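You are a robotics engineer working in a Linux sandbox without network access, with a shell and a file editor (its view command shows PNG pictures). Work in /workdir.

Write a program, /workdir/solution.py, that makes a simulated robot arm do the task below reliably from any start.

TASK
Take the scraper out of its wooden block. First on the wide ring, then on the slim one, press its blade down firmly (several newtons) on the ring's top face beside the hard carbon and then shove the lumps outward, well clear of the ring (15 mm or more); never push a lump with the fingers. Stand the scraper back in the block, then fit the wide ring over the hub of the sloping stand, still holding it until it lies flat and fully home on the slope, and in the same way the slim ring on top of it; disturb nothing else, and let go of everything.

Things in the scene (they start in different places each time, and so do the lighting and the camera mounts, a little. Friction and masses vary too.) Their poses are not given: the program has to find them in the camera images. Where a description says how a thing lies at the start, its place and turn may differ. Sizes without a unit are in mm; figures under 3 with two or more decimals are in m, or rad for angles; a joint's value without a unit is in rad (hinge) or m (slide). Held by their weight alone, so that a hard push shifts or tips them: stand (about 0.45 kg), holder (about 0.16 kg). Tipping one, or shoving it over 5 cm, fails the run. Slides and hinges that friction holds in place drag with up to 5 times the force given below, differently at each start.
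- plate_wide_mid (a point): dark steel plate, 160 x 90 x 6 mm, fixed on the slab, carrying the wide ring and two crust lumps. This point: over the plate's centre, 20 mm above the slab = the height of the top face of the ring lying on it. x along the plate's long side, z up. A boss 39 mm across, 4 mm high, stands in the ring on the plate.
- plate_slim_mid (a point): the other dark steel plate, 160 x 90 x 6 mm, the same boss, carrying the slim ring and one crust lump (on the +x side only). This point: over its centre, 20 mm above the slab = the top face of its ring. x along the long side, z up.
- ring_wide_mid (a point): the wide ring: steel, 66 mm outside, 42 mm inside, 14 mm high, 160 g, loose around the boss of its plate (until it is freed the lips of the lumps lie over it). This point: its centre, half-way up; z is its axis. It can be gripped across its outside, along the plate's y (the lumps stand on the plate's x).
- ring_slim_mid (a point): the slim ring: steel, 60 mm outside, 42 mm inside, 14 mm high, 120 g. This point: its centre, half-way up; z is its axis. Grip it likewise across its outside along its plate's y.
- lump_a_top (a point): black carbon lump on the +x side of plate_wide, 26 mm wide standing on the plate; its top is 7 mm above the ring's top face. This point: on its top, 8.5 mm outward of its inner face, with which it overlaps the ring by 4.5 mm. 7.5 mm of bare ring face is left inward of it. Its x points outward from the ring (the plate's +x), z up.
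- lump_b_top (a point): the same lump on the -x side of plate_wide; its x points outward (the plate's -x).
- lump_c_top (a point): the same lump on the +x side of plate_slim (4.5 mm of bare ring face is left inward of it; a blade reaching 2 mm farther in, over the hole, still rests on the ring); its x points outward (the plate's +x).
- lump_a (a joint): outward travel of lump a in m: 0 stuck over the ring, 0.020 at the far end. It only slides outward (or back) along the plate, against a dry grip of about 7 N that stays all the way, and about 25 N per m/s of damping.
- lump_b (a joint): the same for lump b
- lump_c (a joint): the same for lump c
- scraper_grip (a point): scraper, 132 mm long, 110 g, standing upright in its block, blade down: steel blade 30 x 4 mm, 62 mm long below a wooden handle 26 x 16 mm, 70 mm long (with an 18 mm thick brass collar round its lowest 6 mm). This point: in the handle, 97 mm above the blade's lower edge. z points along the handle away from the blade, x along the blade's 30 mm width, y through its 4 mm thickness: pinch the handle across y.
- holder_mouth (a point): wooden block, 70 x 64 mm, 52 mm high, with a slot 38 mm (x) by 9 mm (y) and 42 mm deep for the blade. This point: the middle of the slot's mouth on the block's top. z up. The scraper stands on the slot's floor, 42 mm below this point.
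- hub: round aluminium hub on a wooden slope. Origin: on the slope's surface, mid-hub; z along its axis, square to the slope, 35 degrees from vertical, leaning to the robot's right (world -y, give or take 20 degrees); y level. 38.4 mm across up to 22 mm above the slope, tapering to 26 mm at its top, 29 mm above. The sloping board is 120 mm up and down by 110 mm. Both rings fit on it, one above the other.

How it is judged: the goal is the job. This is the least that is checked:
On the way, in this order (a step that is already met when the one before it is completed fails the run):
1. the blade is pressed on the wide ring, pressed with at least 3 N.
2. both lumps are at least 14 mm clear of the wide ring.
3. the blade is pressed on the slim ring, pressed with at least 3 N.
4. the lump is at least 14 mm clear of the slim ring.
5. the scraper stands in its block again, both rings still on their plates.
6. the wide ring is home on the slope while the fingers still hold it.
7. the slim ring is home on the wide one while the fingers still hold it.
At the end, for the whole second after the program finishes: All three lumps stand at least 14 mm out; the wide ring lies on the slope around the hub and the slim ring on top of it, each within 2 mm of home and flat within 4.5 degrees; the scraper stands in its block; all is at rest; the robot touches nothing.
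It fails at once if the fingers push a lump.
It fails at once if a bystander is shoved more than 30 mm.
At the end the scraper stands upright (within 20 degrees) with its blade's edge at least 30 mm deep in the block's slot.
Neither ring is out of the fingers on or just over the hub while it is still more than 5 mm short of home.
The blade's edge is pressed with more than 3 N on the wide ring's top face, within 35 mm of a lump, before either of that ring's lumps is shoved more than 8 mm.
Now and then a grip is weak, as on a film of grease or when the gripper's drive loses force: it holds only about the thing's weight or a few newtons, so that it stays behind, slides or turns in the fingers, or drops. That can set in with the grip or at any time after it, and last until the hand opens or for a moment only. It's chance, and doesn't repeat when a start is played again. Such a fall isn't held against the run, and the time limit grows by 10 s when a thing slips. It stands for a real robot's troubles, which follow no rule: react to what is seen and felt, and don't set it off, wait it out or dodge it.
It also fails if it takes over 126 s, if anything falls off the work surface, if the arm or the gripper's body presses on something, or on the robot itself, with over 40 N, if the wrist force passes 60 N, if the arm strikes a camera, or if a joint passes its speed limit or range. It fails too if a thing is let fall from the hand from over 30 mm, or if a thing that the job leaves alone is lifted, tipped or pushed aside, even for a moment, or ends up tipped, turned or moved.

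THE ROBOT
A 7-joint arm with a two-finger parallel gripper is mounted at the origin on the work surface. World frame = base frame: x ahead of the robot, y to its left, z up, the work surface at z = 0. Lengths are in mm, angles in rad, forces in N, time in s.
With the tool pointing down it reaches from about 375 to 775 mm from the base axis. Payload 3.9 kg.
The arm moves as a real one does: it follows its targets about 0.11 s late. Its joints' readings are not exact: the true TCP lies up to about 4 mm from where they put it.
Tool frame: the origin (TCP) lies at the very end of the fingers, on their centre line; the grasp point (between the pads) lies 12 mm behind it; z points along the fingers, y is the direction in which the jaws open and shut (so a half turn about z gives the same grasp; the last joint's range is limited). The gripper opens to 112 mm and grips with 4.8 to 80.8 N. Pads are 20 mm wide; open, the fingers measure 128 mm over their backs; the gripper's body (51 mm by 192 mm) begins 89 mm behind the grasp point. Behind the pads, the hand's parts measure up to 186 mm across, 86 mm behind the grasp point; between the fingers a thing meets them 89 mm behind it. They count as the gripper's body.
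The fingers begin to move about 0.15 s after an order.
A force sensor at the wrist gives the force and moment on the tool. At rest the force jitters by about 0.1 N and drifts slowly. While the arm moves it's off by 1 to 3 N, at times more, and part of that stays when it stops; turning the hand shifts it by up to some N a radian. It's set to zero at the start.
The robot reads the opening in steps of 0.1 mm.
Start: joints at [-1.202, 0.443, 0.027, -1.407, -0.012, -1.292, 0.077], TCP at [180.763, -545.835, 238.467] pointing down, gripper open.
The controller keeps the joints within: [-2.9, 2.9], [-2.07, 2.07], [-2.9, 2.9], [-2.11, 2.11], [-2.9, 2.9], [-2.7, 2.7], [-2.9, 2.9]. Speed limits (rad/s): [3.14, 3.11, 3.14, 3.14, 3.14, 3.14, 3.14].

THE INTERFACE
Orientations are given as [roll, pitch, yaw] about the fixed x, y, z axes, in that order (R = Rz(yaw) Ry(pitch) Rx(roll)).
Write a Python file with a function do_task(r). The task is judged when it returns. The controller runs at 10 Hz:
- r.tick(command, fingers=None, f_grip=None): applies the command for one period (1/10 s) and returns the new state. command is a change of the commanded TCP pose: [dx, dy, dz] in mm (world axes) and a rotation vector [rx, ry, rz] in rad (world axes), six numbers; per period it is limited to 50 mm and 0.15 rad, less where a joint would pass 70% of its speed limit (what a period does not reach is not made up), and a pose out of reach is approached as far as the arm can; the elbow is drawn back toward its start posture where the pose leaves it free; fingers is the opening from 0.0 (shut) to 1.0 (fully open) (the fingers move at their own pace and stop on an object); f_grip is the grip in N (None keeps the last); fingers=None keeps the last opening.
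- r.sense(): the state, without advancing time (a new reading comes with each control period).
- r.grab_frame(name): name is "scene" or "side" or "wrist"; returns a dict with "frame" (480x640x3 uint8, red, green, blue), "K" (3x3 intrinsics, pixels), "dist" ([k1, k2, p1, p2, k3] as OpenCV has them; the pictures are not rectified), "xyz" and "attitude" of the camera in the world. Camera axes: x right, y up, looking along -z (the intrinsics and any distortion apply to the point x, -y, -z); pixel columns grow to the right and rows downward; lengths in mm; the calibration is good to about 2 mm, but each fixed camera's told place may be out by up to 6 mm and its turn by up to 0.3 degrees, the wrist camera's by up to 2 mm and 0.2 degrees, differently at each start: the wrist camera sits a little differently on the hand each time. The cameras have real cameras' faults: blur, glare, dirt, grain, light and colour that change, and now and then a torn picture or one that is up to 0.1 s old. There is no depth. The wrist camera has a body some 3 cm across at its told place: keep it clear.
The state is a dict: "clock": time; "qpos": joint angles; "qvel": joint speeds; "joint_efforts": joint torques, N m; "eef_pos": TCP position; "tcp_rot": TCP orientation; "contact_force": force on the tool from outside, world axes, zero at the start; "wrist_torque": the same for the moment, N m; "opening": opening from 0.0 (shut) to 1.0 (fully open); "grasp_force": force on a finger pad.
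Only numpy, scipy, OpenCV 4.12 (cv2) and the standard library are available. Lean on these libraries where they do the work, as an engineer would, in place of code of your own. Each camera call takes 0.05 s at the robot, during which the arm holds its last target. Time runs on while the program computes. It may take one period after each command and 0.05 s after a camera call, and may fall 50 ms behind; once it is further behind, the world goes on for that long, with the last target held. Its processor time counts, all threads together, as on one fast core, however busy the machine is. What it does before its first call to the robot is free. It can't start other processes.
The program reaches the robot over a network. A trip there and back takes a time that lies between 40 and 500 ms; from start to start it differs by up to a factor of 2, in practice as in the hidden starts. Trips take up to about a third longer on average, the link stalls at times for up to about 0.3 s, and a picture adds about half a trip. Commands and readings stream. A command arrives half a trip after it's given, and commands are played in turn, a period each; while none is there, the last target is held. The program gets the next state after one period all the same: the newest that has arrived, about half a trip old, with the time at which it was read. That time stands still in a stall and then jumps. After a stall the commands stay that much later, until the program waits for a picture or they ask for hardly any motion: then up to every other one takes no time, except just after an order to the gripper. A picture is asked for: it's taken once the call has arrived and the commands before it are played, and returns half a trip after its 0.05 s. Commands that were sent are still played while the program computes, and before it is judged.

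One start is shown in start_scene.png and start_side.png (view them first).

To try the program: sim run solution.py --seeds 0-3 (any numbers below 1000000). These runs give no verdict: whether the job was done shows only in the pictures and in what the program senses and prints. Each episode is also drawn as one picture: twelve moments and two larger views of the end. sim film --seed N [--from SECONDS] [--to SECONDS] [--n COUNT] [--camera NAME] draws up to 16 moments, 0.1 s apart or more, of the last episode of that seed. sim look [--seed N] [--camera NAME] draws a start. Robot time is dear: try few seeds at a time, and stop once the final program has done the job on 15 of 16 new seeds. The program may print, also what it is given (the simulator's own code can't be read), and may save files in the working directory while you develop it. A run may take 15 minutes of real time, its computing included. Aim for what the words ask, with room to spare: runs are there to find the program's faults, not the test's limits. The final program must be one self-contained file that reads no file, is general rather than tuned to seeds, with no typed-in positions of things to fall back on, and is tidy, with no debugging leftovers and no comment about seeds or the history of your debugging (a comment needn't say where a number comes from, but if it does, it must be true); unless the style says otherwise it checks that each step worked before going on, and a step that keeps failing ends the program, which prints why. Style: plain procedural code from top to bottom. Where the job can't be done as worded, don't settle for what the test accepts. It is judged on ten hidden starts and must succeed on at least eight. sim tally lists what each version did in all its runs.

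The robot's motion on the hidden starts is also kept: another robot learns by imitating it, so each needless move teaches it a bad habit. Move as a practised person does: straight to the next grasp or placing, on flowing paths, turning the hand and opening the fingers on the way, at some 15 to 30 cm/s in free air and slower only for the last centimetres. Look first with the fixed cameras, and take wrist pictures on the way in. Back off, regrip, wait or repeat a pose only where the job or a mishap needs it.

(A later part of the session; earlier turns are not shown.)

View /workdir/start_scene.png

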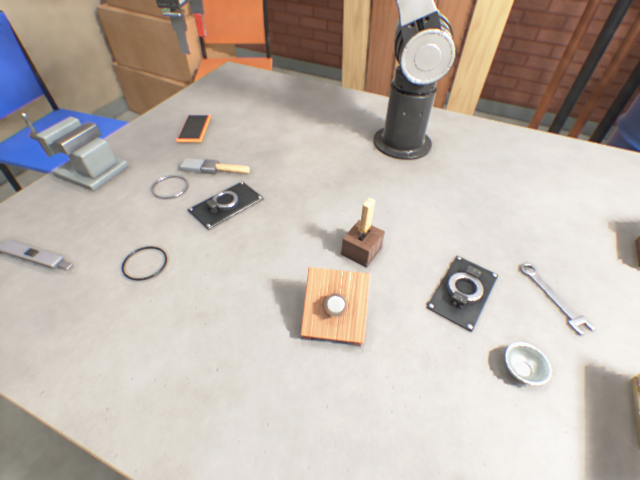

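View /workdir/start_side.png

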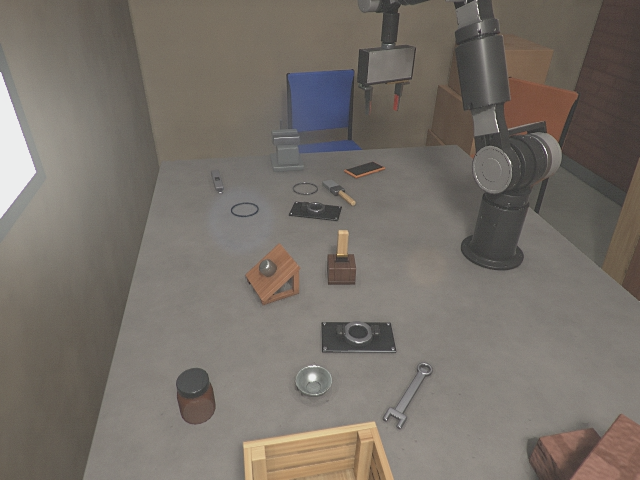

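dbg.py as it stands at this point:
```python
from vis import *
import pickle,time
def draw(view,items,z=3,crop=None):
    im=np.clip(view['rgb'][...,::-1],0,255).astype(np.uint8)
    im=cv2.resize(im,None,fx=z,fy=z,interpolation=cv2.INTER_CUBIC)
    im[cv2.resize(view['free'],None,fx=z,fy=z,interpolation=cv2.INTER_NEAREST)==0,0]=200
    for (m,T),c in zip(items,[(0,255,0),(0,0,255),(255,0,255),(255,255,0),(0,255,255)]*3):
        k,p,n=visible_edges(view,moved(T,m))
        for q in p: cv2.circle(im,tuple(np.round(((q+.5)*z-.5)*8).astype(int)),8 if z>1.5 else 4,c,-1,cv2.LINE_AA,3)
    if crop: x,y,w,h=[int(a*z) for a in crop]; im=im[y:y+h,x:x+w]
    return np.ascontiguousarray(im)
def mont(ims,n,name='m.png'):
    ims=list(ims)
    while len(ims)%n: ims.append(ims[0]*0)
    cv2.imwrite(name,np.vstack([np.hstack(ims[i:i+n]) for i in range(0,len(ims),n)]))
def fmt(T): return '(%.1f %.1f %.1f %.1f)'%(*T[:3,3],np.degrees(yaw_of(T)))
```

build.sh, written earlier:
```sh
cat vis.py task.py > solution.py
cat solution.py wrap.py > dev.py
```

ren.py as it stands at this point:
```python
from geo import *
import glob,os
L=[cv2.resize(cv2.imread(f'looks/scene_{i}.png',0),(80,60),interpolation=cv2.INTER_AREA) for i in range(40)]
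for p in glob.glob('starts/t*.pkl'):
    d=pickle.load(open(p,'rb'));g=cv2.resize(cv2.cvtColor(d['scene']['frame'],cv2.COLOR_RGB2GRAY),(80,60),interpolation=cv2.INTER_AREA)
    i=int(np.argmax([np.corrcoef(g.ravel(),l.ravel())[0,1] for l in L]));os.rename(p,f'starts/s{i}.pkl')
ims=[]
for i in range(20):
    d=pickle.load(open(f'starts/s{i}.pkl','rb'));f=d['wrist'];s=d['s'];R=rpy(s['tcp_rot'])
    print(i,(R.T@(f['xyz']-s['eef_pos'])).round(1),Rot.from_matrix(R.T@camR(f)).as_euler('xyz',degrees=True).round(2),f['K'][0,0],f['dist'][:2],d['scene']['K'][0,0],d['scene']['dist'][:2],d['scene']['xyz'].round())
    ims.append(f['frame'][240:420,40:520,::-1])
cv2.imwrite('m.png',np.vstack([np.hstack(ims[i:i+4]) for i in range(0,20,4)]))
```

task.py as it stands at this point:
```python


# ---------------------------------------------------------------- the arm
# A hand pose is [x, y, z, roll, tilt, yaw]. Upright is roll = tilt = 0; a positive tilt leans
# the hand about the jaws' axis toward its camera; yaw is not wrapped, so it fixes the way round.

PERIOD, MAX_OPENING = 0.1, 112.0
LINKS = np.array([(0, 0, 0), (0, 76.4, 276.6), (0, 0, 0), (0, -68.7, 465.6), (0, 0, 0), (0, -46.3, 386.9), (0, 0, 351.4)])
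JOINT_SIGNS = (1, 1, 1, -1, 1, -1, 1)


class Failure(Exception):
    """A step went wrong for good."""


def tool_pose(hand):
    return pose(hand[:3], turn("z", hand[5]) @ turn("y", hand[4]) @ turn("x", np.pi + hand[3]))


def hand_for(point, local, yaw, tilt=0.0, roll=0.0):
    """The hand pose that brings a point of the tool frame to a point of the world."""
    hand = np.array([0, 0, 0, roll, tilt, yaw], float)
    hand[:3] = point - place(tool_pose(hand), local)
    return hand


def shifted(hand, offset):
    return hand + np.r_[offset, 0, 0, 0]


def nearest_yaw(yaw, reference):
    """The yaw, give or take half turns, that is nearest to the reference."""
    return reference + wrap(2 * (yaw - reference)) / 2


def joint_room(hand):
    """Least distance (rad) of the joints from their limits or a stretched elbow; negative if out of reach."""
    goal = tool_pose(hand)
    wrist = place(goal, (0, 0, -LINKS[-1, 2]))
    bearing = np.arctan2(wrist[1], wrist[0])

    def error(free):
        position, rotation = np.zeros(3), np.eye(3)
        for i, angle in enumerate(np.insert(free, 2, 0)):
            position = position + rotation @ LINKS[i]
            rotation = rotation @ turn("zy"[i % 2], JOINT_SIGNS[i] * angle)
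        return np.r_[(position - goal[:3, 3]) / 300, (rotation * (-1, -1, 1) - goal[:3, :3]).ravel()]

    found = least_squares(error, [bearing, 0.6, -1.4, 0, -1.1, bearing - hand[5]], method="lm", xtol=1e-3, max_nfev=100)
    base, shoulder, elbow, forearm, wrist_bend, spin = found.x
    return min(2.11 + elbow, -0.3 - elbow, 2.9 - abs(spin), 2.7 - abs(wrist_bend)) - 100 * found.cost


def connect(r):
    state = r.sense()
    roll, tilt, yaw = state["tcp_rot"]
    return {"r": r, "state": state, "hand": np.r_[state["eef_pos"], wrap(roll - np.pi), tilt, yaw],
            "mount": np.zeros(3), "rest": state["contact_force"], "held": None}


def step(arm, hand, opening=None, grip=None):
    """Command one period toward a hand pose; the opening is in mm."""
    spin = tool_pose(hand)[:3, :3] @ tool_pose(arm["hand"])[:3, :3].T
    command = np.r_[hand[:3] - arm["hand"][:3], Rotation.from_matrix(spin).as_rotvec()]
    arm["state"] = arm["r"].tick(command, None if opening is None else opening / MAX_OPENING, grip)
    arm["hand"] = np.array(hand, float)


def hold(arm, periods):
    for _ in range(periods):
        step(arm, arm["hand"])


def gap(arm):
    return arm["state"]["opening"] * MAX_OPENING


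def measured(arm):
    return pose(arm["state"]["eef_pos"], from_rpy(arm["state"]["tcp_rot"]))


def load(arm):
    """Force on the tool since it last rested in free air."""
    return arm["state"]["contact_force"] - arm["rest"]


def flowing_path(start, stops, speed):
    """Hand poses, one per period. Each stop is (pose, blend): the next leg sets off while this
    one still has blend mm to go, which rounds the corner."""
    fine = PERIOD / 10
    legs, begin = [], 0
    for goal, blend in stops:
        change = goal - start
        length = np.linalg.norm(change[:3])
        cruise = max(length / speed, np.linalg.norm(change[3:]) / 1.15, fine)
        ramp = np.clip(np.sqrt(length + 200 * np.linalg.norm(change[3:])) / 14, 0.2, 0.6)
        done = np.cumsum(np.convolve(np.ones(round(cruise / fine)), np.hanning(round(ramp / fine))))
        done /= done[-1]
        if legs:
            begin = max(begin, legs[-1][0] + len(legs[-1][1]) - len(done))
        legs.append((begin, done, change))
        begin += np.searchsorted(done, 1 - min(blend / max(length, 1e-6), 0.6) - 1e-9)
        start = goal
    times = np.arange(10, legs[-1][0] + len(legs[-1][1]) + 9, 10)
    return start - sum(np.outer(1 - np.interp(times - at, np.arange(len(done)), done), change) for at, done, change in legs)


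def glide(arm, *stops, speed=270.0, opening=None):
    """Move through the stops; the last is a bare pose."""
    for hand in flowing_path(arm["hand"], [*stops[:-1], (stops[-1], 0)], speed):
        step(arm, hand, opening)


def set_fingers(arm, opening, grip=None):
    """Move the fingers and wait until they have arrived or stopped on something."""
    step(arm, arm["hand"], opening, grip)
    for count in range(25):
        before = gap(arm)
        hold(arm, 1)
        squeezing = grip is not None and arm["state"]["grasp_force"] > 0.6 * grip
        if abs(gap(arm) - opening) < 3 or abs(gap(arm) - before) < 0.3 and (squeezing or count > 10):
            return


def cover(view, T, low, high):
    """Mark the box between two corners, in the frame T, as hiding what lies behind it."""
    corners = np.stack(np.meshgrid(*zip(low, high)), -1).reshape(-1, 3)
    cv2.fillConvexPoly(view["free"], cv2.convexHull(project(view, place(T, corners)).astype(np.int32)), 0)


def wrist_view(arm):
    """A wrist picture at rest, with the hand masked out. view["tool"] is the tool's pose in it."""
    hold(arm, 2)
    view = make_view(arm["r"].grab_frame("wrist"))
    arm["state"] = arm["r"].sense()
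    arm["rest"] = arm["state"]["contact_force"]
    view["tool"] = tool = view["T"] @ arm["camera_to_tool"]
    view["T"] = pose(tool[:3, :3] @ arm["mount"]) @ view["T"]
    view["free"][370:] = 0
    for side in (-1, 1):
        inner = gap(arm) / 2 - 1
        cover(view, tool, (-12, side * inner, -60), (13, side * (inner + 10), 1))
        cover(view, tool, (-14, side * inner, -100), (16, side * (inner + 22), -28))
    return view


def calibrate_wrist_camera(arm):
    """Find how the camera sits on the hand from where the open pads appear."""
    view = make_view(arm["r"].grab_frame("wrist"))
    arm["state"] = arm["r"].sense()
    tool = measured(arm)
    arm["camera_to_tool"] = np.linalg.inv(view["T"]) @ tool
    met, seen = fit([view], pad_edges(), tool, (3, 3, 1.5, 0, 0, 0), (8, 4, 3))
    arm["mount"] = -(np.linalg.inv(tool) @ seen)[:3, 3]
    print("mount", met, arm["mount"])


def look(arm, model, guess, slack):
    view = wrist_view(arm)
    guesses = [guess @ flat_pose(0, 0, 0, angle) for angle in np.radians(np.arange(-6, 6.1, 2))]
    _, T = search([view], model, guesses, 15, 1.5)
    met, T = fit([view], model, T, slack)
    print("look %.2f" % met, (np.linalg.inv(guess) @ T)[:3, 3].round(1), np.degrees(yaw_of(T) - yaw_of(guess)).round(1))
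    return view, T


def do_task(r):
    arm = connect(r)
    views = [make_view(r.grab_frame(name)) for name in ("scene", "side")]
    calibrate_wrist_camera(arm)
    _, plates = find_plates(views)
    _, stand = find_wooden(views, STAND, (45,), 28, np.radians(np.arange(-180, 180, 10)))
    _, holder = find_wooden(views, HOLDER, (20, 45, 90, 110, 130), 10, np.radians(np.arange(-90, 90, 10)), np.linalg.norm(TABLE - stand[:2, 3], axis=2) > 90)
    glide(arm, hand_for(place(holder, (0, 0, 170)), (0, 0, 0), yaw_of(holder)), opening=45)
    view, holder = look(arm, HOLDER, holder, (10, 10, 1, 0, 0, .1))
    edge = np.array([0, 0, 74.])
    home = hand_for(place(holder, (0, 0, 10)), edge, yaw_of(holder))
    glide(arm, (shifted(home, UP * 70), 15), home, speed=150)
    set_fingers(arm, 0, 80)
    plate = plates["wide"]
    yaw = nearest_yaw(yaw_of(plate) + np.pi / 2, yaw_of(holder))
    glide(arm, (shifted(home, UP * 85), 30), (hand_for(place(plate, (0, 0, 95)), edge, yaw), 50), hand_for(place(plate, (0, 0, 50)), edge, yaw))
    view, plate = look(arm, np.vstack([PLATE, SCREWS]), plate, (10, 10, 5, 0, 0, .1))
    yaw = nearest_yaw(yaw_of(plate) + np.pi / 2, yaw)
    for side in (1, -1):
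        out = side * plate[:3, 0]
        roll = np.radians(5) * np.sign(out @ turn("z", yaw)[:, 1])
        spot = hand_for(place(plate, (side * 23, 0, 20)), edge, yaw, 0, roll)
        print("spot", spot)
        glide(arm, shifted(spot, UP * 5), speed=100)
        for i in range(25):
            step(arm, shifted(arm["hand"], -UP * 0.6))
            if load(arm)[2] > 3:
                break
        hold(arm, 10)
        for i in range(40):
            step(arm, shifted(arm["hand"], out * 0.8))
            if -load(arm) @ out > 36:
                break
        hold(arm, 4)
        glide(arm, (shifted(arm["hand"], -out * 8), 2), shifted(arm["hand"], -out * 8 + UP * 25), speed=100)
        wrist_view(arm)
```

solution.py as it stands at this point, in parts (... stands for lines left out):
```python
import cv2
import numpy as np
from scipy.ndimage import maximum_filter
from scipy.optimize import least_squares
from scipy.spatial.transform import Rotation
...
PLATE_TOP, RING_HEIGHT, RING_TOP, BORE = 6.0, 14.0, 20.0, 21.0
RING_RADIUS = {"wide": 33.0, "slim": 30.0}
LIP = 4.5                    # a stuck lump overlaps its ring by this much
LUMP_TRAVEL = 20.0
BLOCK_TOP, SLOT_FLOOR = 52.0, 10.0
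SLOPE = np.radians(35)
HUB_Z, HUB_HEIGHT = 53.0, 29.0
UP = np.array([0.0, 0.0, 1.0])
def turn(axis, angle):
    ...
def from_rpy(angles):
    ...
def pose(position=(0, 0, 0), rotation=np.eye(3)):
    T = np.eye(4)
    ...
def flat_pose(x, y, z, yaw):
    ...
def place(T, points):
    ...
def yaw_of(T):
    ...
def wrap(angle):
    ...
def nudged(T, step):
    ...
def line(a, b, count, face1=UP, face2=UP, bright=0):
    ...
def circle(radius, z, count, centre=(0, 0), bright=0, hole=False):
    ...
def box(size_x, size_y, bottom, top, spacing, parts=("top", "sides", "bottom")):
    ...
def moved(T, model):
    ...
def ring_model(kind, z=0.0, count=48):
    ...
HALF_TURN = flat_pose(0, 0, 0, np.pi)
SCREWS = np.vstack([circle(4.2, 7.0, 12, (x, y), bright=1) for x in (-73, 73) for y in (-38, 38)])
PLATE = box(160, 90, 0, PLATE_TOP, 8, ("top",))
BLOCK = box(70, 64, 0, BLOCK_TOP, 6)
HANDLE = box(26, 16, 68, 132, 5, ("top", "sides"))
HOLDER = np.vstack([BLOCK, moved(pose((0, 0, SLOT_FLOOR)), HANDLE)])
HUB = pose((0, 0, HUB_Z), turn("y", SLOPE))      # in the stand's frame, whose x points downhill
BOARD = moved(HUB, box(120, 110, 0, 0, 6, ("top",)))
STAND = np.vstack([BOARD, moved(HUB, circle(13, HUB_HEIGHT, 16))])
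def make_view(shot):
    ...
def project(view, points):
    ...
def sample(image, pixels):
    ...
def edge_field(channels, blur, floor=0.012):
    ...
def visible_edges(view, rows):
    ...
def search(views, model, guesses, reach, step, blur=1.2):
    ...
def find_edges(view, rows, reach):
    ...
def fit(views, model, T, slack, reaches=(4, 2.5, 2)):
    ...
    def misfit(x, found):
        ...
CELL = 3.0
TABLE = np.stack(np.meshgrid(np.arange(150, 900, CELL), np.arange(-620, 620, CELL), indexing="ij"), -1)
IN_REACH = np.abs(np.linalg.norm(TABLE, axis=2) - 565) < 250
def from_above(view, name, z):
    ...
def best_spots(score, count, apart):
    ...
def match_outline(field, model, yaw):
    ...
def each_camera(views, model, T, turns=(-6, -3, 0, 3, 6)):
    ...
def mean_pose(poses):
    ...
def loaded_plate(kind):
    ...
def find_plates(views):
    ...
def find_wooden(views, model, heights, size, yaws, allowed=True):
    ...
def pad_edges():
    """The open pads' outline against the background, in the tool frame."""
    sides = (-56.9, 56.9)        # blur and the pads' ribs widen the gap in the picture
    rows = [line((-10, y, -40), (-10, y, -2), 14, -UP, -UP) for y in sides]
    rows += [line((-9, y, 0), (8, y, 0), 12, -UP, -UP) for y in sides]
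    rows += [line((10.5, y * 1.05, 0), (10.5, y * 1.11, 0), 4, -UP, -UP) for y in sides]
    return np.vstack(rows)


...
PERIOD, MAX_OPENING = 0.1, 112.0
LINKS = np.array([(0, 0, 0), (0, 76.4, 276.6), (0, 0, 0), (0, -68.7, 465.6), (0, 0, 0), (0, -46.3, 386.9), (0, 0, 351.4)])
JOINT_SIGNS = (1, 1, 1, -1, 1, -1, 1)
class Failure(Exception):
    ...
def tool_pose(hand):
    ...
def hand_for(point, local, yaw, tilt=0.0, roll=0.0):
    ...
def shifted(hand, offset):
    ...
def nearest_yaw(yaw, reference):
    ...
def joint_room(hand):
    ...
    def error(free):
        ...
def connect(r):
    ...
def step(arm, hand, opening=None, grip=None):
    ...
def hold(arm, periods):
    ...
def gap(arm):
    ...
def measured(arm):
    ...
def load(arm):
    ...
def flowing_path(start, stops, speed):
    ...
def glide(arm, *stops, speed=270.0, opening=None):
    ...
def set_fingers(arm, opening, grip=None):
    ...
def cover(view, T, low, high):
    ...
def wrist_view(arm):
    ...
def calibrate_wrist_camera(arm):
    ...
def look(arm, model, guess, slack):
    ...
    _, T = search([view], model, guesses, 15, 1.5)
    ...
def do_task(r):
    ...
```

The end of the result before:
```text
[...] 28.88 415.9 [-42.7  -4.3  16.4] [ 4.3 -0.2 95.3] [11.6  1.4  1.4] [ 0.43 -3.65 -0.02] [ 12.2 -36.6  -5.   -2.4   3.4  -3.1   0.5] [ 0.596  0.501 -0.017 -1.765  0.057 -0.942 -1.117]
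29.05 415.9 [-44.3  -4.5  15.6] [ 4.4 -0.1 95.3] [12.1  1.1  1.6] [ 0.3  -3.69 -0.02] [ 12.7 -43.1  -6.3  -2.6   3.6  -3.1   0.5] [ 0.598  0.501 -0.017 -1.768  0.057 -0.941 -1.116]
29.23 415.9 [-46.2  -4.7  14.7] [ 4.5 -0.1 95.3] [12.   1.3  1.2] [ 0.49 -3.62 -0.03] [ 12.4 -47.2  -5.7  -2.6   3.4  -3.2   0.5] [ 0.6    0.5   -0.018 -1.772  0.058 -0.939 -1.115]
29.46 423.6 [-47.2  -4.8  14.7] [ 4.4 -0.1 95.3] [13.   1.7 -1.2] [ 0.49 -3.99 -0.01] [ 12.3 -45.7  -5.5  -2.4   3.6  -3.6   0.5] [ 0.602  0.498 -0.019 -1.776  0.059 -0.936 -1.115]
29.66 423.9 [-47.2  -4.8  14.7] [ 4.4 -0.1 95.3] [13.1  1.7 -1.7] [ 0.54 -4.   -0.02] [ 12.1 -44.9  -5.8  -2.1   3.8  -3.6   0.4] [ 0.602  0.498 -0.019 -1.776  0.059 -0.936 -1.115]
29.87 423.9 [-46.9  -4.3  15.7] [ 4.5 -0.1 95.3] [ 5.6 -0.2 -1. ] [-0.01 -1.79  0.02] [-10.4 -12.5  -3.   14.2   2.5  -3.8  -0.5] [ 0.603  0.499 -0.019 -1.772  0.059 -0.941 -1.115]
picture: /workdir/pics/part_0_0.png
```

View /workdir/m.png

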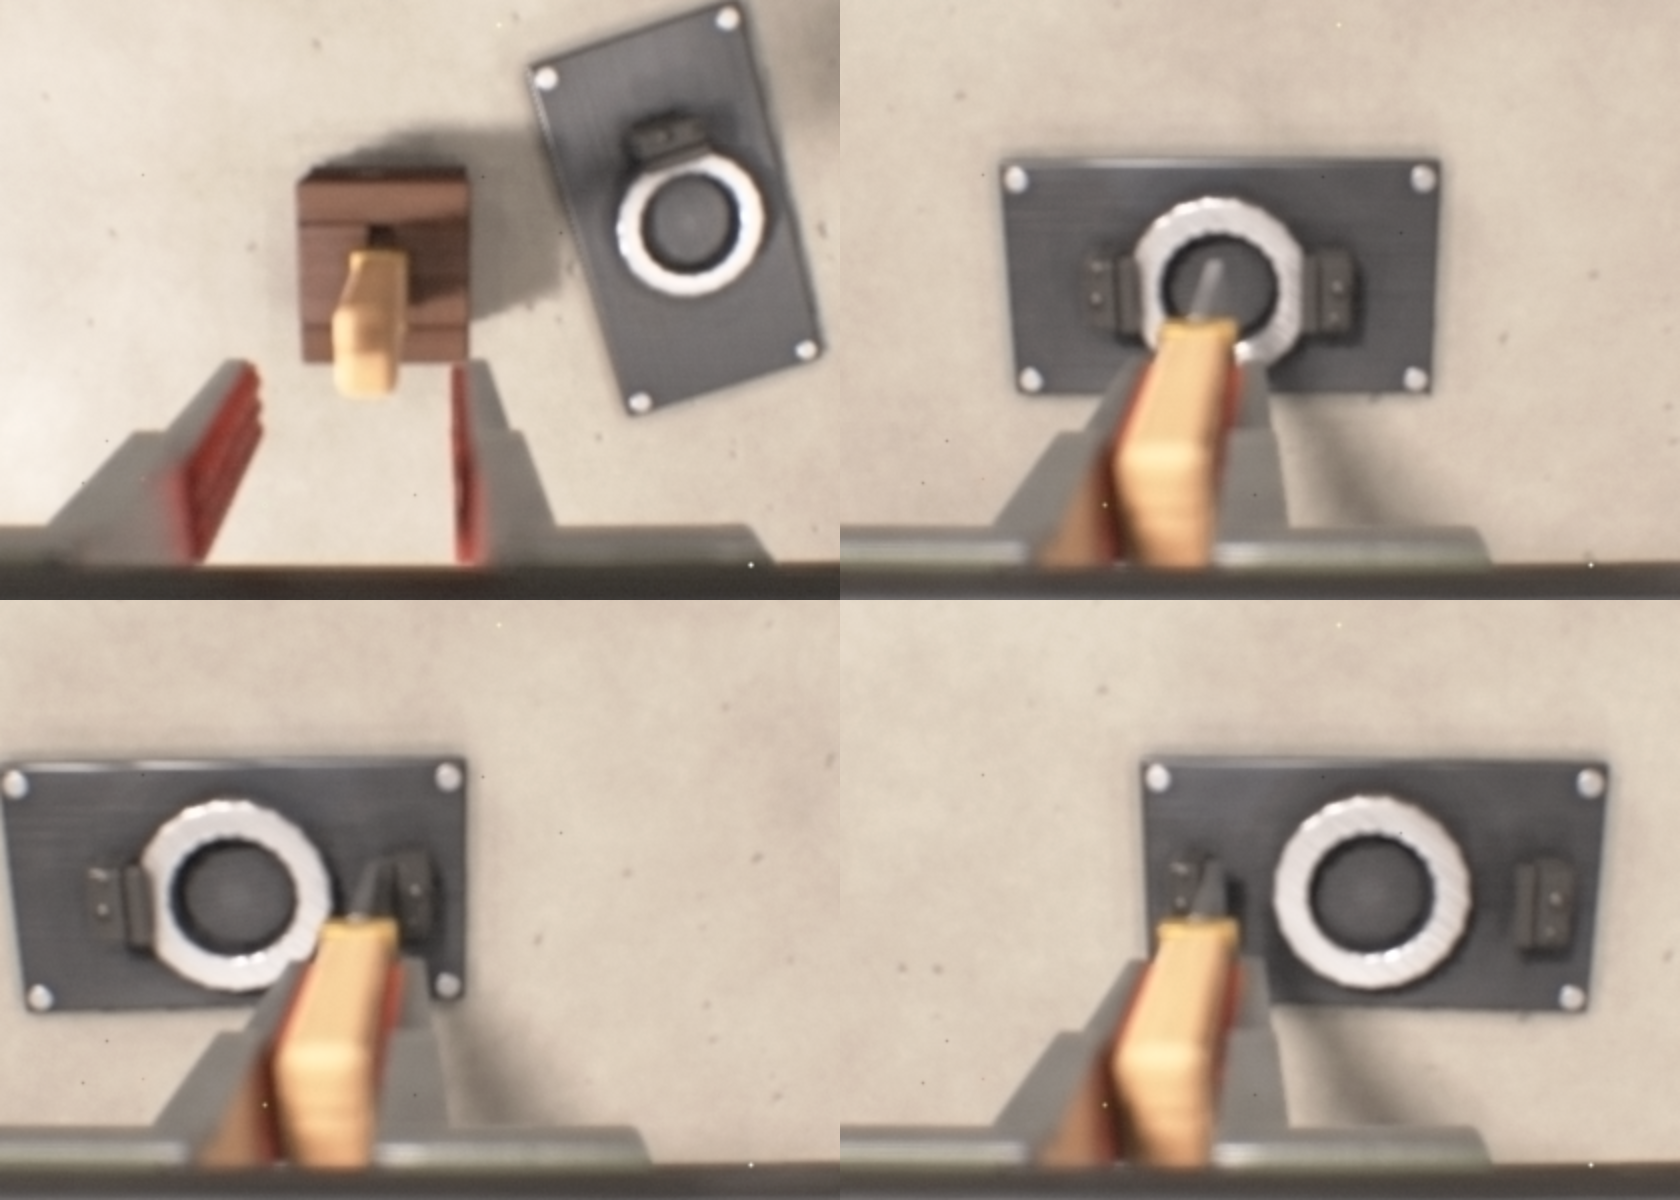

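```bash
cd /workdir; cat > t5.py <<'E'
from dbg import *
import glob,os,sys
log,pics=pickle.load(open(max(glob.glob('runs/*'),key=os.path.getmtime),'rb'))
s=pics[2][2];v=make_view(pics[2][1]);c2t=np.linalg.inv(v['T'])@pose(s['eef_pos'],from_rpy(s['tcp_rot']))
ims=[]
SC=np.vstack([box(30,4,0,62,4,('sides','bottom')),box(28,18,62,68,3,('top','bottom')),box(26,16,68,132,4,('top','sides'))])
for k in (4,5):
    v=make_view(pics[k][1]);tool=v['T']@c2t;v['T']=pose(tool[:3,:3]@[1.98,1.2,.18])@v['T']
    T=tool@pose((0,0,69.6),turn('x',np.pi))
    ims.append(draw(v,[(SC,T)],6,(220,210,150,170)))
mont(ims,2)
E
python3 t5.py
```

View /workdir/m.png

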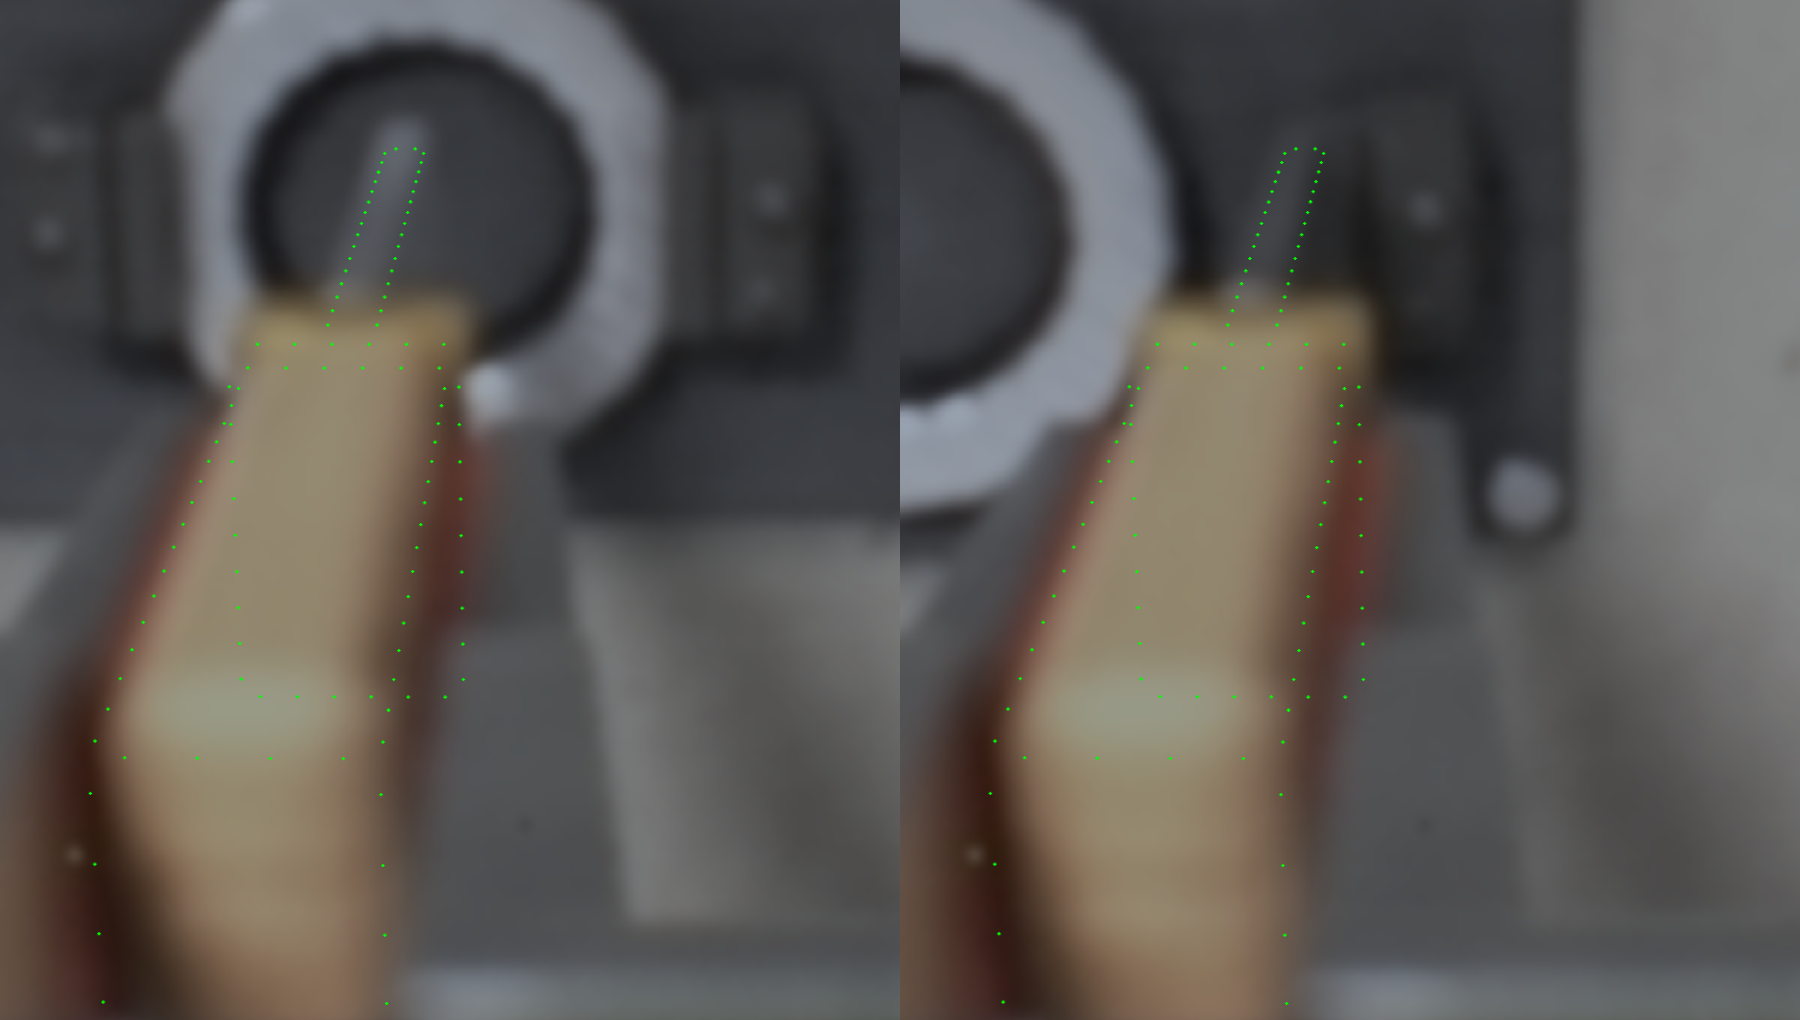

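```bash
cd /workdir; cat > t6.py <<'E'
from dbg import *
R=[]
for i in range(20):
    d=pickle.load(open(f'starts/s{i}.pkl','rb'))
    s=d['s'];v=make_view(d['wrist']);T=pose(s['eef_pos'],from_rpy(s['tcp_rot']))
    a,T2=fit([v],pad_edges(),T,(3,3,1.5,0,0,0),(8,4,3));R.append([a,*(np.linalg.inv(T)@T2)[:3,3]])
R=np.array(R);print(R.round(2),R.mean(0),R.std(0))
E
python3 t6.py|tail -4
sed -i 's/(-10, y, -40), (-10, y, -2)/(-11.2, y, -40), (-11.2, y, -2)/' vis.py; python3 t6.py
```

```text
 [ 0.96 -1.95 -1.92 -0.39]
 [ 1.    0.32 -2.02 -0.68]
 [ 0.97 -2.14 -1.5  -0.21]
 [ 1.   -1.16 -2.82  0.78]] [ 0.98865906 -1.17502454 -1.82627692  0.27293761] [0.01779025 0.8302494  0.79931215 0.80888861]
[[ 0.87 -0.98 -1.2  -0.58]
 [ 0.87 -0.66 -3.04 -0.17]
 [ 0.87 -1.49 -1.38  0.82]
 [ 0.87  0.34 -1.71 -0.73]
 [ 0.85  0.56 -1.56  1.62]
 [ 0.87  1.54 -1.24  0.99]
 [ 0.87  0.04 -1.03 -1.26]
 [ 0.92 -0.09 -2.14 -0.36]
 [ 0.87 -0.16 -2.32  0.27]
 [ 0.9   0.05 -0.85  0.07]
 [ 0.83 -0.97 -2.95  1.13]
 [ 0.83 -1.46 -0.9   0.58]
 [ 0.87  0.72 -2.   -1.05]
 [ 0.87  0.17 -0.67 -0.54]
 [ 0.92 -0.88 -1.48 -0.01]
 [ 0.87  0.1  -3.71 -1.07]
 [ 0.87 -0.91 -1.92 -0.69]
 [ 0.88  1.31 -2.02 -1.04]
 [ 0.87 -1.1  -1.49 -0.58]
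 [ 0.87 -0.24 -2.82  0.36]] [ 0.87007593 -0.20410138 -1.82254329 -0.11132762] [0.02080713 0.83159594 0.79767345 0.8036156 ]
```

```bash
cd /workdir; sed -i 's/(-11.2, y, -40), (-11.2, y, -2)/(-10, y, -40), (-10, y, -2)/' vis.py; python3 - <<'E'
s=open('task.py').read()
s=s[:s.index('def look(')]
s=s.replace('''    print("mount", met, arm["mount"])
''','''    print("mount", met, arm["mount"].round(1))
''')
s+='''def look(arm, model, guess, slack, hidden=None):
    """Refine a thing's pose with the wrist camera. hidden(view) masks out what the hand carries."""
    guesses = [guess @ flat_pose(0, 0, 0, angle) for angle in np.radians(np.arange(-8, 8.1, 2))]
    for _ in range(3):
        view = wrist_view(arm)
        if hidden:
            hidden(view)
        met, T = fit([view], model, search([view], model, guesses, 15, 1.5)[1], slack)
        print("look %.2f" % met, (np.linalg.inv(guess) @ T)[:3, 3].round(1), np.degrees(yaw_of(T) - yaw_of(guess)).round(1))
        if met > 0.35:
            return view, T
    raise Failure("the wrist camera does not find what the fixed cameras saw")


# ---------------------------------------------------------------- moving among the things

def grid(xs, ys, zs):
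    return np.stack(np.meshgrid(xs, ys, zs), -1).reshape(-1, 3)


def obstacles(arm, scene):
    """Points on the tall things."""
    points = [place(scene["holder"], grid((-35, 0, 35), (-32, 0, 32), (BLOCK_TOP,))),
              place(scene["stand"] @ HUB, grid(np.linspace(-60, 60, 5), np.linspace(-55, 55, 6), (0,))),
              place(scene["stand"] @ HUB, grid((-14, 14), (-14, 14), (HUB_HEIGHT,)))]
    if arm["held"] != "scraper":
        points.append(place(scene["holder"], grid((-16, 16), (-11, 11), np.linspace(60, 142, 6))))
    return np.vstack(points)


def clearance(arm, hand, opening, points):
    """Least distance from the hand, and what it carries, to the points."""
    parts = [(np.eye(4), (0, 0, -20), (11, opening / 2 + 10, 20)),
             (np.eye(4), (0, 0, -65), (15, opening / 2 + 24, 35)),
             (np.eye(4), (0, 0, -160), (26, 96, 62)),
             (np.eye(4), (77, 19, -192), (20, 20, 20))]
    if arm["held"] == "scraper":
        parts.append((arm["grasp"], (0, 0, 35), (15, 9, 35)))
    elif arm["held"]:
        parts.append((arm["grasp"], (0, 0, 7), (31, 31, 7)))
    tool = tool_pose(hand)
    return min(np.linalg.norm(np.maximum(np.abs(place(np.linalg.inv(tool @ T), points) - centre) - half, 0), axis=1).min()
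               for T, centre, half in parts)


def stretch(hand):
    """Distance from the shoulder to the wrist."""
    return np.linalg.norm(place(tool_pose(hand), (0, 0, -LINKS[-1, 2])) - (0, 0, LINKS[1, 2]))


def travel(arm, scene, goal, straight=0.0, opening=None):
    """Go to the goal on the lowest arc that clears the tall things, first rising straight mm."""
    start, points = arm["hand"], obstacles(arm, scene)
    width = max(gap(arm), opening or 0)
    wanted = min(15, clearance(arm, goal, opening or width, points) - 1, clearance(arm, start, width, points) - 1)
    best = (-np.inf, None)
    for height in np.arange(min(start[2] + straight + 20, goal[2]), 240, 15):
        for share in (0.75, 1.0):
            rise = max(height - start[2], straight + 25 if straight else 0)
            over = start + share * (goal - start)
            over[2] = max(height, goal[2], min(over[2], start[2]))
            stops = [(shifted(start, UP * rise), rise - straight)] if rise > 5 else []
            stops += [(over, 80)] if height > goal[2] + 5 else []
            path = flowing_path(start, stops + [(goal, 0)], FREE_SPEED)
            margin = min(min(clearance(arm, hand, width, points) - wanted, 838 - stretch(hand)) for hand in path)
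            best = max(best, (margin, path), key=lambda item: item[0])
        if best[0] >= 0:
            break
    print("travel margin %.1f height %.0f" % (best[0], best[1][:, 2].max()))
    for hand in best[1]:
        step(arm, hand, opening)


def feel(arm, direction, distance, speed, force):
    """Creep along the direction until the force opposes it. Returns whether it did."""
    goal = arm["hand"][:3] @ direction + distance
    for _ in range(int(distance / speed / PERIOD) + 20):
        ahead = (arm["hand"][:3] - arm["state"]["eef_pos"]) @ direction
        advance = np.clip(min(goal - arm["hand"][:3] @ direction, 5 - ahead), 0, speed * PERIOD)
        step(arm, shifted(arm["hand"], direction * advance))
        settled = np.abs(arm["state"]["qvel"]).max() < 0.08
        if -load(arm) @ direction > (force if settled else 2 * force):
            return True
        if arm["state"]["eef_pos"] @ direction > goal - 0.6:
            break
    return False


def carried(arm):
    """The pose of the held thing, from the joints' readings."""
    return measured(arm) @ arm["grasp"]


# ---------------------------------------------------------------- the scraper

def take_scraper(arm, scene):
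    yaw = nearest_yaw(yaw_of(scene["holder"]), 0)
    travel(arm, scene, hand_for(place(scene["holder"], (0, 0, 165)), (0, 0, 0), yaw), opening=44)
    view, scene["holder"] = look(arm, HOLDER, scene["holder"], (10, 10, 0, 0, 0, 0.1))
    yaw = nearest_yaw(yaw_of(scene["holder"]), yaw)
    glide(arm, hand_for(place(scene["holder"], (0, 0, SLOT_FLOOR + 75)), (0, 0, 0), yaw), speed=160)
    set_fingers(arm, 0, 80)
    print("gap", gap(arm), arm["state"]["grasp_force"])
    arm["held"], arm["grasp"] = "scraper", pose((0, 0, arm["state"]["eef_pos"][2] - SLOT_FLOOR), turn("x", np.pi))


def press_blade(arm, plate, window):
    """Press the blade on the ring's face, then ease off. The touch measures the blade's length."""
    if not feel(arm, -UP, 2 * window, 5, 2.5):
        raise Failure("the blade did not meet the ring")
    firm = 0
    for _ in range(20):
        firm += load(arm)[2] > 5
        if firm >= 2:
            print("touch %.1f force %.1f" % (carried(arm)[2, 3] - plate[2, 3] - RING_TOP, load(arm)[2]))
            return arm["state"]["eef_pos"][2]
        sunk = arm["state"]["eef_pos"][2] - arm["hand"][2]
        step(arm, shifted(arm["hand"], -UP * 0.3 * (sunk < 1.8)))
    raise Failure("the blade does not press firmly")


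def shove(arm, lump, out, level):
    """Push the lump, whose face starts at the point lump, to its end stop, the TCP at the given level."""
    sent, drag = [0.0] * 5, 0
    step(arm, np.r_[arm["hand"][:2], level, arm["hand"][3:]])
    for count in range(90):
        moved_by = (carried(arm)[:3, 3] - lump) @ out + 2
        push = -load(arm) @ out
        if 4 < moved_by < LUMP_TRAVEL - 3.5:
            drag = max(drag, push)
        if moved_by > LUMP_TRAVEL - 3.5 and push > drag + 4 or push > 46 or moved_by > LUMP_TRAVEL + 4:
            break
        slowest = 0.8 if push < 25 else 0.5
        sent.append(np.clip(0.3 * (LUMP_TRAVEL - moved_by - sum(sent[-5:])), slowest, 2.0))
        low = level - arm["state"]["eef_pos"][2] + max(load(arm)[2], 0) / 10 if count > 4 else 0
        step(arm, shifted(arm["hand"], out * sent[-1] + UP * np.clip(0.15 * low, -0.4, 0.4)))
    print("shove moved %.1f drag %.1f push %.1f" % (moved_by, drag, push))


def scrape(arm, scene, kind, straight):
    yaw = nearest_yaw(yaw_of(scene[kind]) + np.pi / 2, arm["hand"][5])
    travel(arm, scene, hand_for(place(scene[kind], (0, 0, 52)), arm["grasp"][:3, 3], yaw), straight)
    view, plate = look(arm, np.vstack([PLATE, SCREWS, SCREWS]), scene[kind], (10, 10, 4, 0, 0, 0.1))
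    scene[kind] = plate
    print("kind", kind, [round(search([view], loaded_plate(k), [T], 2, 0.5, 0.5)[0], 2) for k in RING_RADIUS for T in (plate, plate @ HALF_TURN)])
    yaw = nearest_yaw(yaw_of(plate) + np.pi / 2, yaw)
    face = RING_RADIUS[kind] - LIP
    for side in (1, -1) if kind == "wide" else (1,):
        out = side * plate[:3, 0]
        roll = np.radians(5) * np.sign(out @ turn("z", yaw)[:, 1])
        window = arm.get("window", 5)
        spot = hand_for(place(plate, (side * (face - 5.5), 0, RING_TOP)), arm["grasp"][:3, 3], yaw, 0, roll)
        if side == 1:
            glide(arm, (shifted(spot, UP * 16), 8), shifted(spot, UP * window), speed=110)
        else:
            glide(arm, (back_off, 5), (shifted(spot, UP * 12), 15), shifted(spot, UP * window), speed=110)
        touch = press_blade(arm, plate, window + 2)
        arm["grasp"][2, 3] += touch - spot[2]
        arm["window"] = 3
        shove(arm, place(plate, (side * face, 0, RING_TOP)), out, touch + 1.2)
        back_off = np.r_[arm["state"]["eef_pos"] - out * 6 + UP * 12, arm["hand"][3:]]
    glide(arm, back_off - np.r_[UP * 9, 0, 0, 0], speed=110)


def return_scraper(arm, scene):
    holder, edge = scene["holder"], arm["grasp"][:3, 3]
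    yaw = nearest_yaw(yaw_of(holder), 0)
    travel(arm, scene, hand_for(place(holder, (0, 0, BLOCK_TOP + 20)), edge, yaw), 10)
    view, holder = look(arm, BLOCK, holder, (10, 10, 0, 0, 0, 0.1))
    home = hand_for(place(holder, (0, 0, SLOT_FLOOR)), edge, nearest_yaw(yaw_of(holder), yaw))
    glide(arm, shifted(home, UP * 46), speed=100)
    if feel(arm, -UP, 9, 10, 3):
        raise Failure("hit the block's top")
    glide(arm, shifted(home, UP * 4), speed=70)
    touched = feel(arm, -UP, 9, 5, 2)
    print("floor", touched, (carried(arm)[:3, 3] - holder[:3, 3]).round(1), load(arm).round(1))
    arm["held"] = None
    step(arm, np.r_[arm["hand"][:2], arm["state"]["eef_pos"][2], arm["hand"][3:]])
    set_fingers(arm, 40)


# ---------------------------------------------------------------- the rings

def ring_grasp(lean):
    """The ring's pose (origin under its centre) in the frame of a hand that leans so far from its axis."""
    return np.linalg.inv(tool_pose([0, 0, 2.5 + 10.5 * np.sin(lean), 0, -lean, 0]))


def hand_over_hub(stand, grasp, lean, height):
    return hand_for(place(stand @ HUB, (0, 0, height)), grasp[:3, 3], yaw_of(stand), SLOPE - lean)


def plan_ring_grip(arm, scene, kind, ring, yaws):
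    """The hand cannot reach square to the slope, so it holds the ring aslant: choose how far, and the yaw."""
    stand, points = scene["stand"], obstacles(arm, scene)
    for lean in np.radians(np.arange(5, 36, 2.5)):
        if stretch(hand_over_hub(stand, ring_grasp(lean), lean, 60)) < 822:
            break
    options = []
    for yaw, penalty in yaws:
        hand = hand_for(ring, ring_grasp(lean)[:3, 3], yaw, -lean)
        crowded = max(15 - clearance(arm, hand, 2 * RING_RADIUS[kind] + 18, points), 0)
        options.append((abs(yaw - yaw_of(stand)) + 0.5 * abs(yaw - arm["hand"][5]) + penalty + crowded, hand))
    for _, hand in sorted(options, key=lambda option: option[0]):
        if stretch(hand) > 435 and joint_room(hand) > 0.04 + 0.0:
            print("grip lean %.1f yaw %.0f cost %.1f room %.2f" % (np.degrees(lean), np.degrees(hand[5]), _, joint_room(hand)))
            return lean, hand
    raise Failure(f"the {kind} ring is out of reach")


def fit_ring(arm, scene, kind, straight):
    plate, radius = scene[kind], RING_RADIUS[kind]
    yaws = [(yaw_of(plate) + half * np.pi + aside, 2 * abs(aside)) for half in (-1, 0, 1) for aside in np.radians([-30, -15, 0, 15, 30])]
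    lean, hand = plan_ring_grip(arm, scene, kind, place(plate, (0, 0, PLATE_TOP)), yaws)
    travel(arm, scene, shifted(hand, UP * 55), straight, opening=2 * radius + 18)
    view, plate = look(arm, np.vstack([PLATE, SCREWS, SCREWS]), plate, (10, 10, 4, 0, 0, 0.1))
    met, ring = fit([view], ring_model(kind, RING_HEIGHT), plate @ pose((0, 0, PLATE_TOP)), (3, 3, 0, 0, 0, 0), (5, 3, 2))
    print("ring %.2f" % met, (np.linalg.inv(plate) @ ring)[:3, 3].round(1))
    grasp = ring_grasp(lean)
    glide(arm, hand_for(ring[:3, 3], grasp[:3, 3], hand[5], -lean), speed=120)
    set_fingers(arm, 0, 50)
    print("gap", gap(arm), arm["state"]["grasp_force"], load(arm).round(1))
    arm["held"], arm["grasp"] = kind, grasp
    travel(arm, scene, hand_over_hub(scene["stand"], grasp, lean, HUB_HEIGHT + 20), 22)

    def hidden(view):
        met, seen = fit([view], ring_model(kind, RING_HEIGHT), view["tool"] @ grasp, (3, 2, 1, 0, 0, 0), (8, 4, 2))
        arm["grasp"] = np.linalg.inv(view["tool"]) @ seen
        print("in hand %.2f" % met, (np.linalg.inv(grasp) @ arm["grasp"])[:3, 3].round(1), gap(arm))
        rim = np.vstack([circle(radius + 2, z, 24)[:, :3] for z in (0, RING_HEIGHT)])
        cv2.fillConvexPoly(view["free"], cv2.convexHull(project(view, place(seen, rim)).astype(np.int32)), 0)

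    view, stand = look(arm, BOARD, scene["stand"], (10, 10, 3, 0, 0, 0.1), hidden)
    scene["stand"] = stand
    seat = 0 if kind == "wide" else RING_HEIGHT
    axis = (stand @ HUB)[:3, 2]
    glide(arm, (hand_over_hub(stand, arm["grasp"], lean, HUB_HEIGHT + 6), 10), hand_over_hub(stand, arm["grasp"], lean, seat + 4), speed=45)
    touched = feel(arm, -axis, 10, 4, 2.5)
    print("seat", touched, (np.linalg.inv(stand @ HUB) @ carried(arm))[:3, 3].round(1), load(arm).round(1))
    hold(arm, 2)
    print("seat", touched, (np.linalg.inv(stand @ HUB) @ carried(arm))[:3, 3].round(1), load(arm).round(1))
    arm["held"] = None
    set_fingers(arm, 2 * radius + 18)


def do_task(r):
    arm = connect(r)
    views = [make_view(r.grab_frame(name)) for name in ("scene", "side")]
    calibrate_wrist_camera(arm)
    _, scene = find_plates(views)
    _, scene["stand"] = find_wooden(views, STAND, (45,), 28, np.radians(np.arange(-180, 180, 10)))
    _, scene["holder"] = find_wooden(views, HOLDER, (20, 45, 90, 110, 130), 10, np.radians(np.arange(-90, 90, 10)), np.linalg.norm(TABLE - scene["stand"][:2, 3], axis=2) > 90)
    take_scraper(arm, scene)
    scrape(arm, scene, "wide", 48)
    scrape(arm, scene, "slim", 10)
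    return_scraper(arm, scene)
    fit_ring(arm, scene, "wide", 62)
    fit_ring(arm, scene, "slim", 25)
    glide(arm, shifted(arm["hand"], UP * 60))
    wrist_view(arm)
'''
s=s.replace("PERIOD, MAX_OPENING = 0.1, 112.0","PERIOD, MAX_OPENING, FREE_SPEED = 0.1, 112.0, 270.0")
open('task.py','w').write(s)
E
sh build.sh; sim run dev.py --seeds 0
```

```text
seed 0: ran (68.64 s, 0.65 s of it while the program computed)
  peaks (forces smoothed over 0.04 s; joint_speed as a share of its limit): {'wrist_N': 33.36, 'joint_speed': 0.69}
  printed:
    mount 1.0 [2.  1.2 0.2]
    travel margin 8.5 height 238
    look 0.68 [-0.2 -1.8  0. ] 0.5
    gap 15.664014272970563 79.94014978408813
    travel margin 1.0 height 157
    look 0.90 [-2.6 -3.2 -0.1] 0.2
    kind wide [np.float64(0.58), np.float64(0.58), np.float64(0.54), np.float64(0.49)]
    touch -0.5 force 11.4
    shove moved 21.6 drag 13.3 push 18.3
    touch 0.4 force 9.2
    shove moved 21.0 drag 13.9 push 18.9
    travel margin 0.3 height 142
    look 0.90 [-2.6 -1.   0.4] -0.8
    kind slim [np.float64(0.42), np.float64(0.42), np.float64(0.68), np.float64(0.57)]
    touch -0.9 force 11.9
    shove moved 21.4 drag 12.7 push 17.2
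    travel margin 1.1 height 146
    look 0.92 [-0.   0.2  0. ] -0.1
    floor True [ 0.3 -0.3 10.7] [-1.7  1.2 10.4]
    grip lean 17.5 yaw -25 cost 1.5 room 0.08
    travel margin 1.0 height 168
    look 0.87 [ 0.4 -2.4  0.9] 0.3
    ring 0.82 [0.2 0.9 6. ]
    gap 64.93202497769849 50.00202579984034 [ 0.  -0.3  0.8]
    travel margin 5.0 height 129
    in hand 0.49 [-0.5 -0.5 -3.8] 64.93202497769849
    look 0.94 [-0.3  2.2  1.6] -0.5
    seat True [-0.1 -0.4 -0.7] [ 1.5 -0.2  2.4]
    seat True [ 0.1 -0.4 -0.8] [ 3.5 -0.6  6.7]
    grip lean 20.0 yaw 39 cost 2.0 room 0.14
    travel margin 1.0 height 107
    look 0.78 [ 1.1 -0.  -0.1] -0.2
    ring 0.89 [ 0.2 -0.6  6. ]
    gap 58.104121320249774 49.804625674353744 [ 0.5  0.1 -1.2]
    travel margin 5.0 height 129
    in hand 0.33 [  0.5  -2.2 -11.2] 0.4016413916146298
    look 0.99 [-0.1  0.1  0.1] -0.2
    seat True [-0.2 -0.  15.4] [ 1.1 -0.3  2.9]
    seat True [-0.1 -0.1 15.3] [ 2.2 -0.7  7. ]
    saved runs/r22694478043.pkl clock 67.2
seed 0 drawn, picture: /workdir/pics/film_24_0.png
1 run
```

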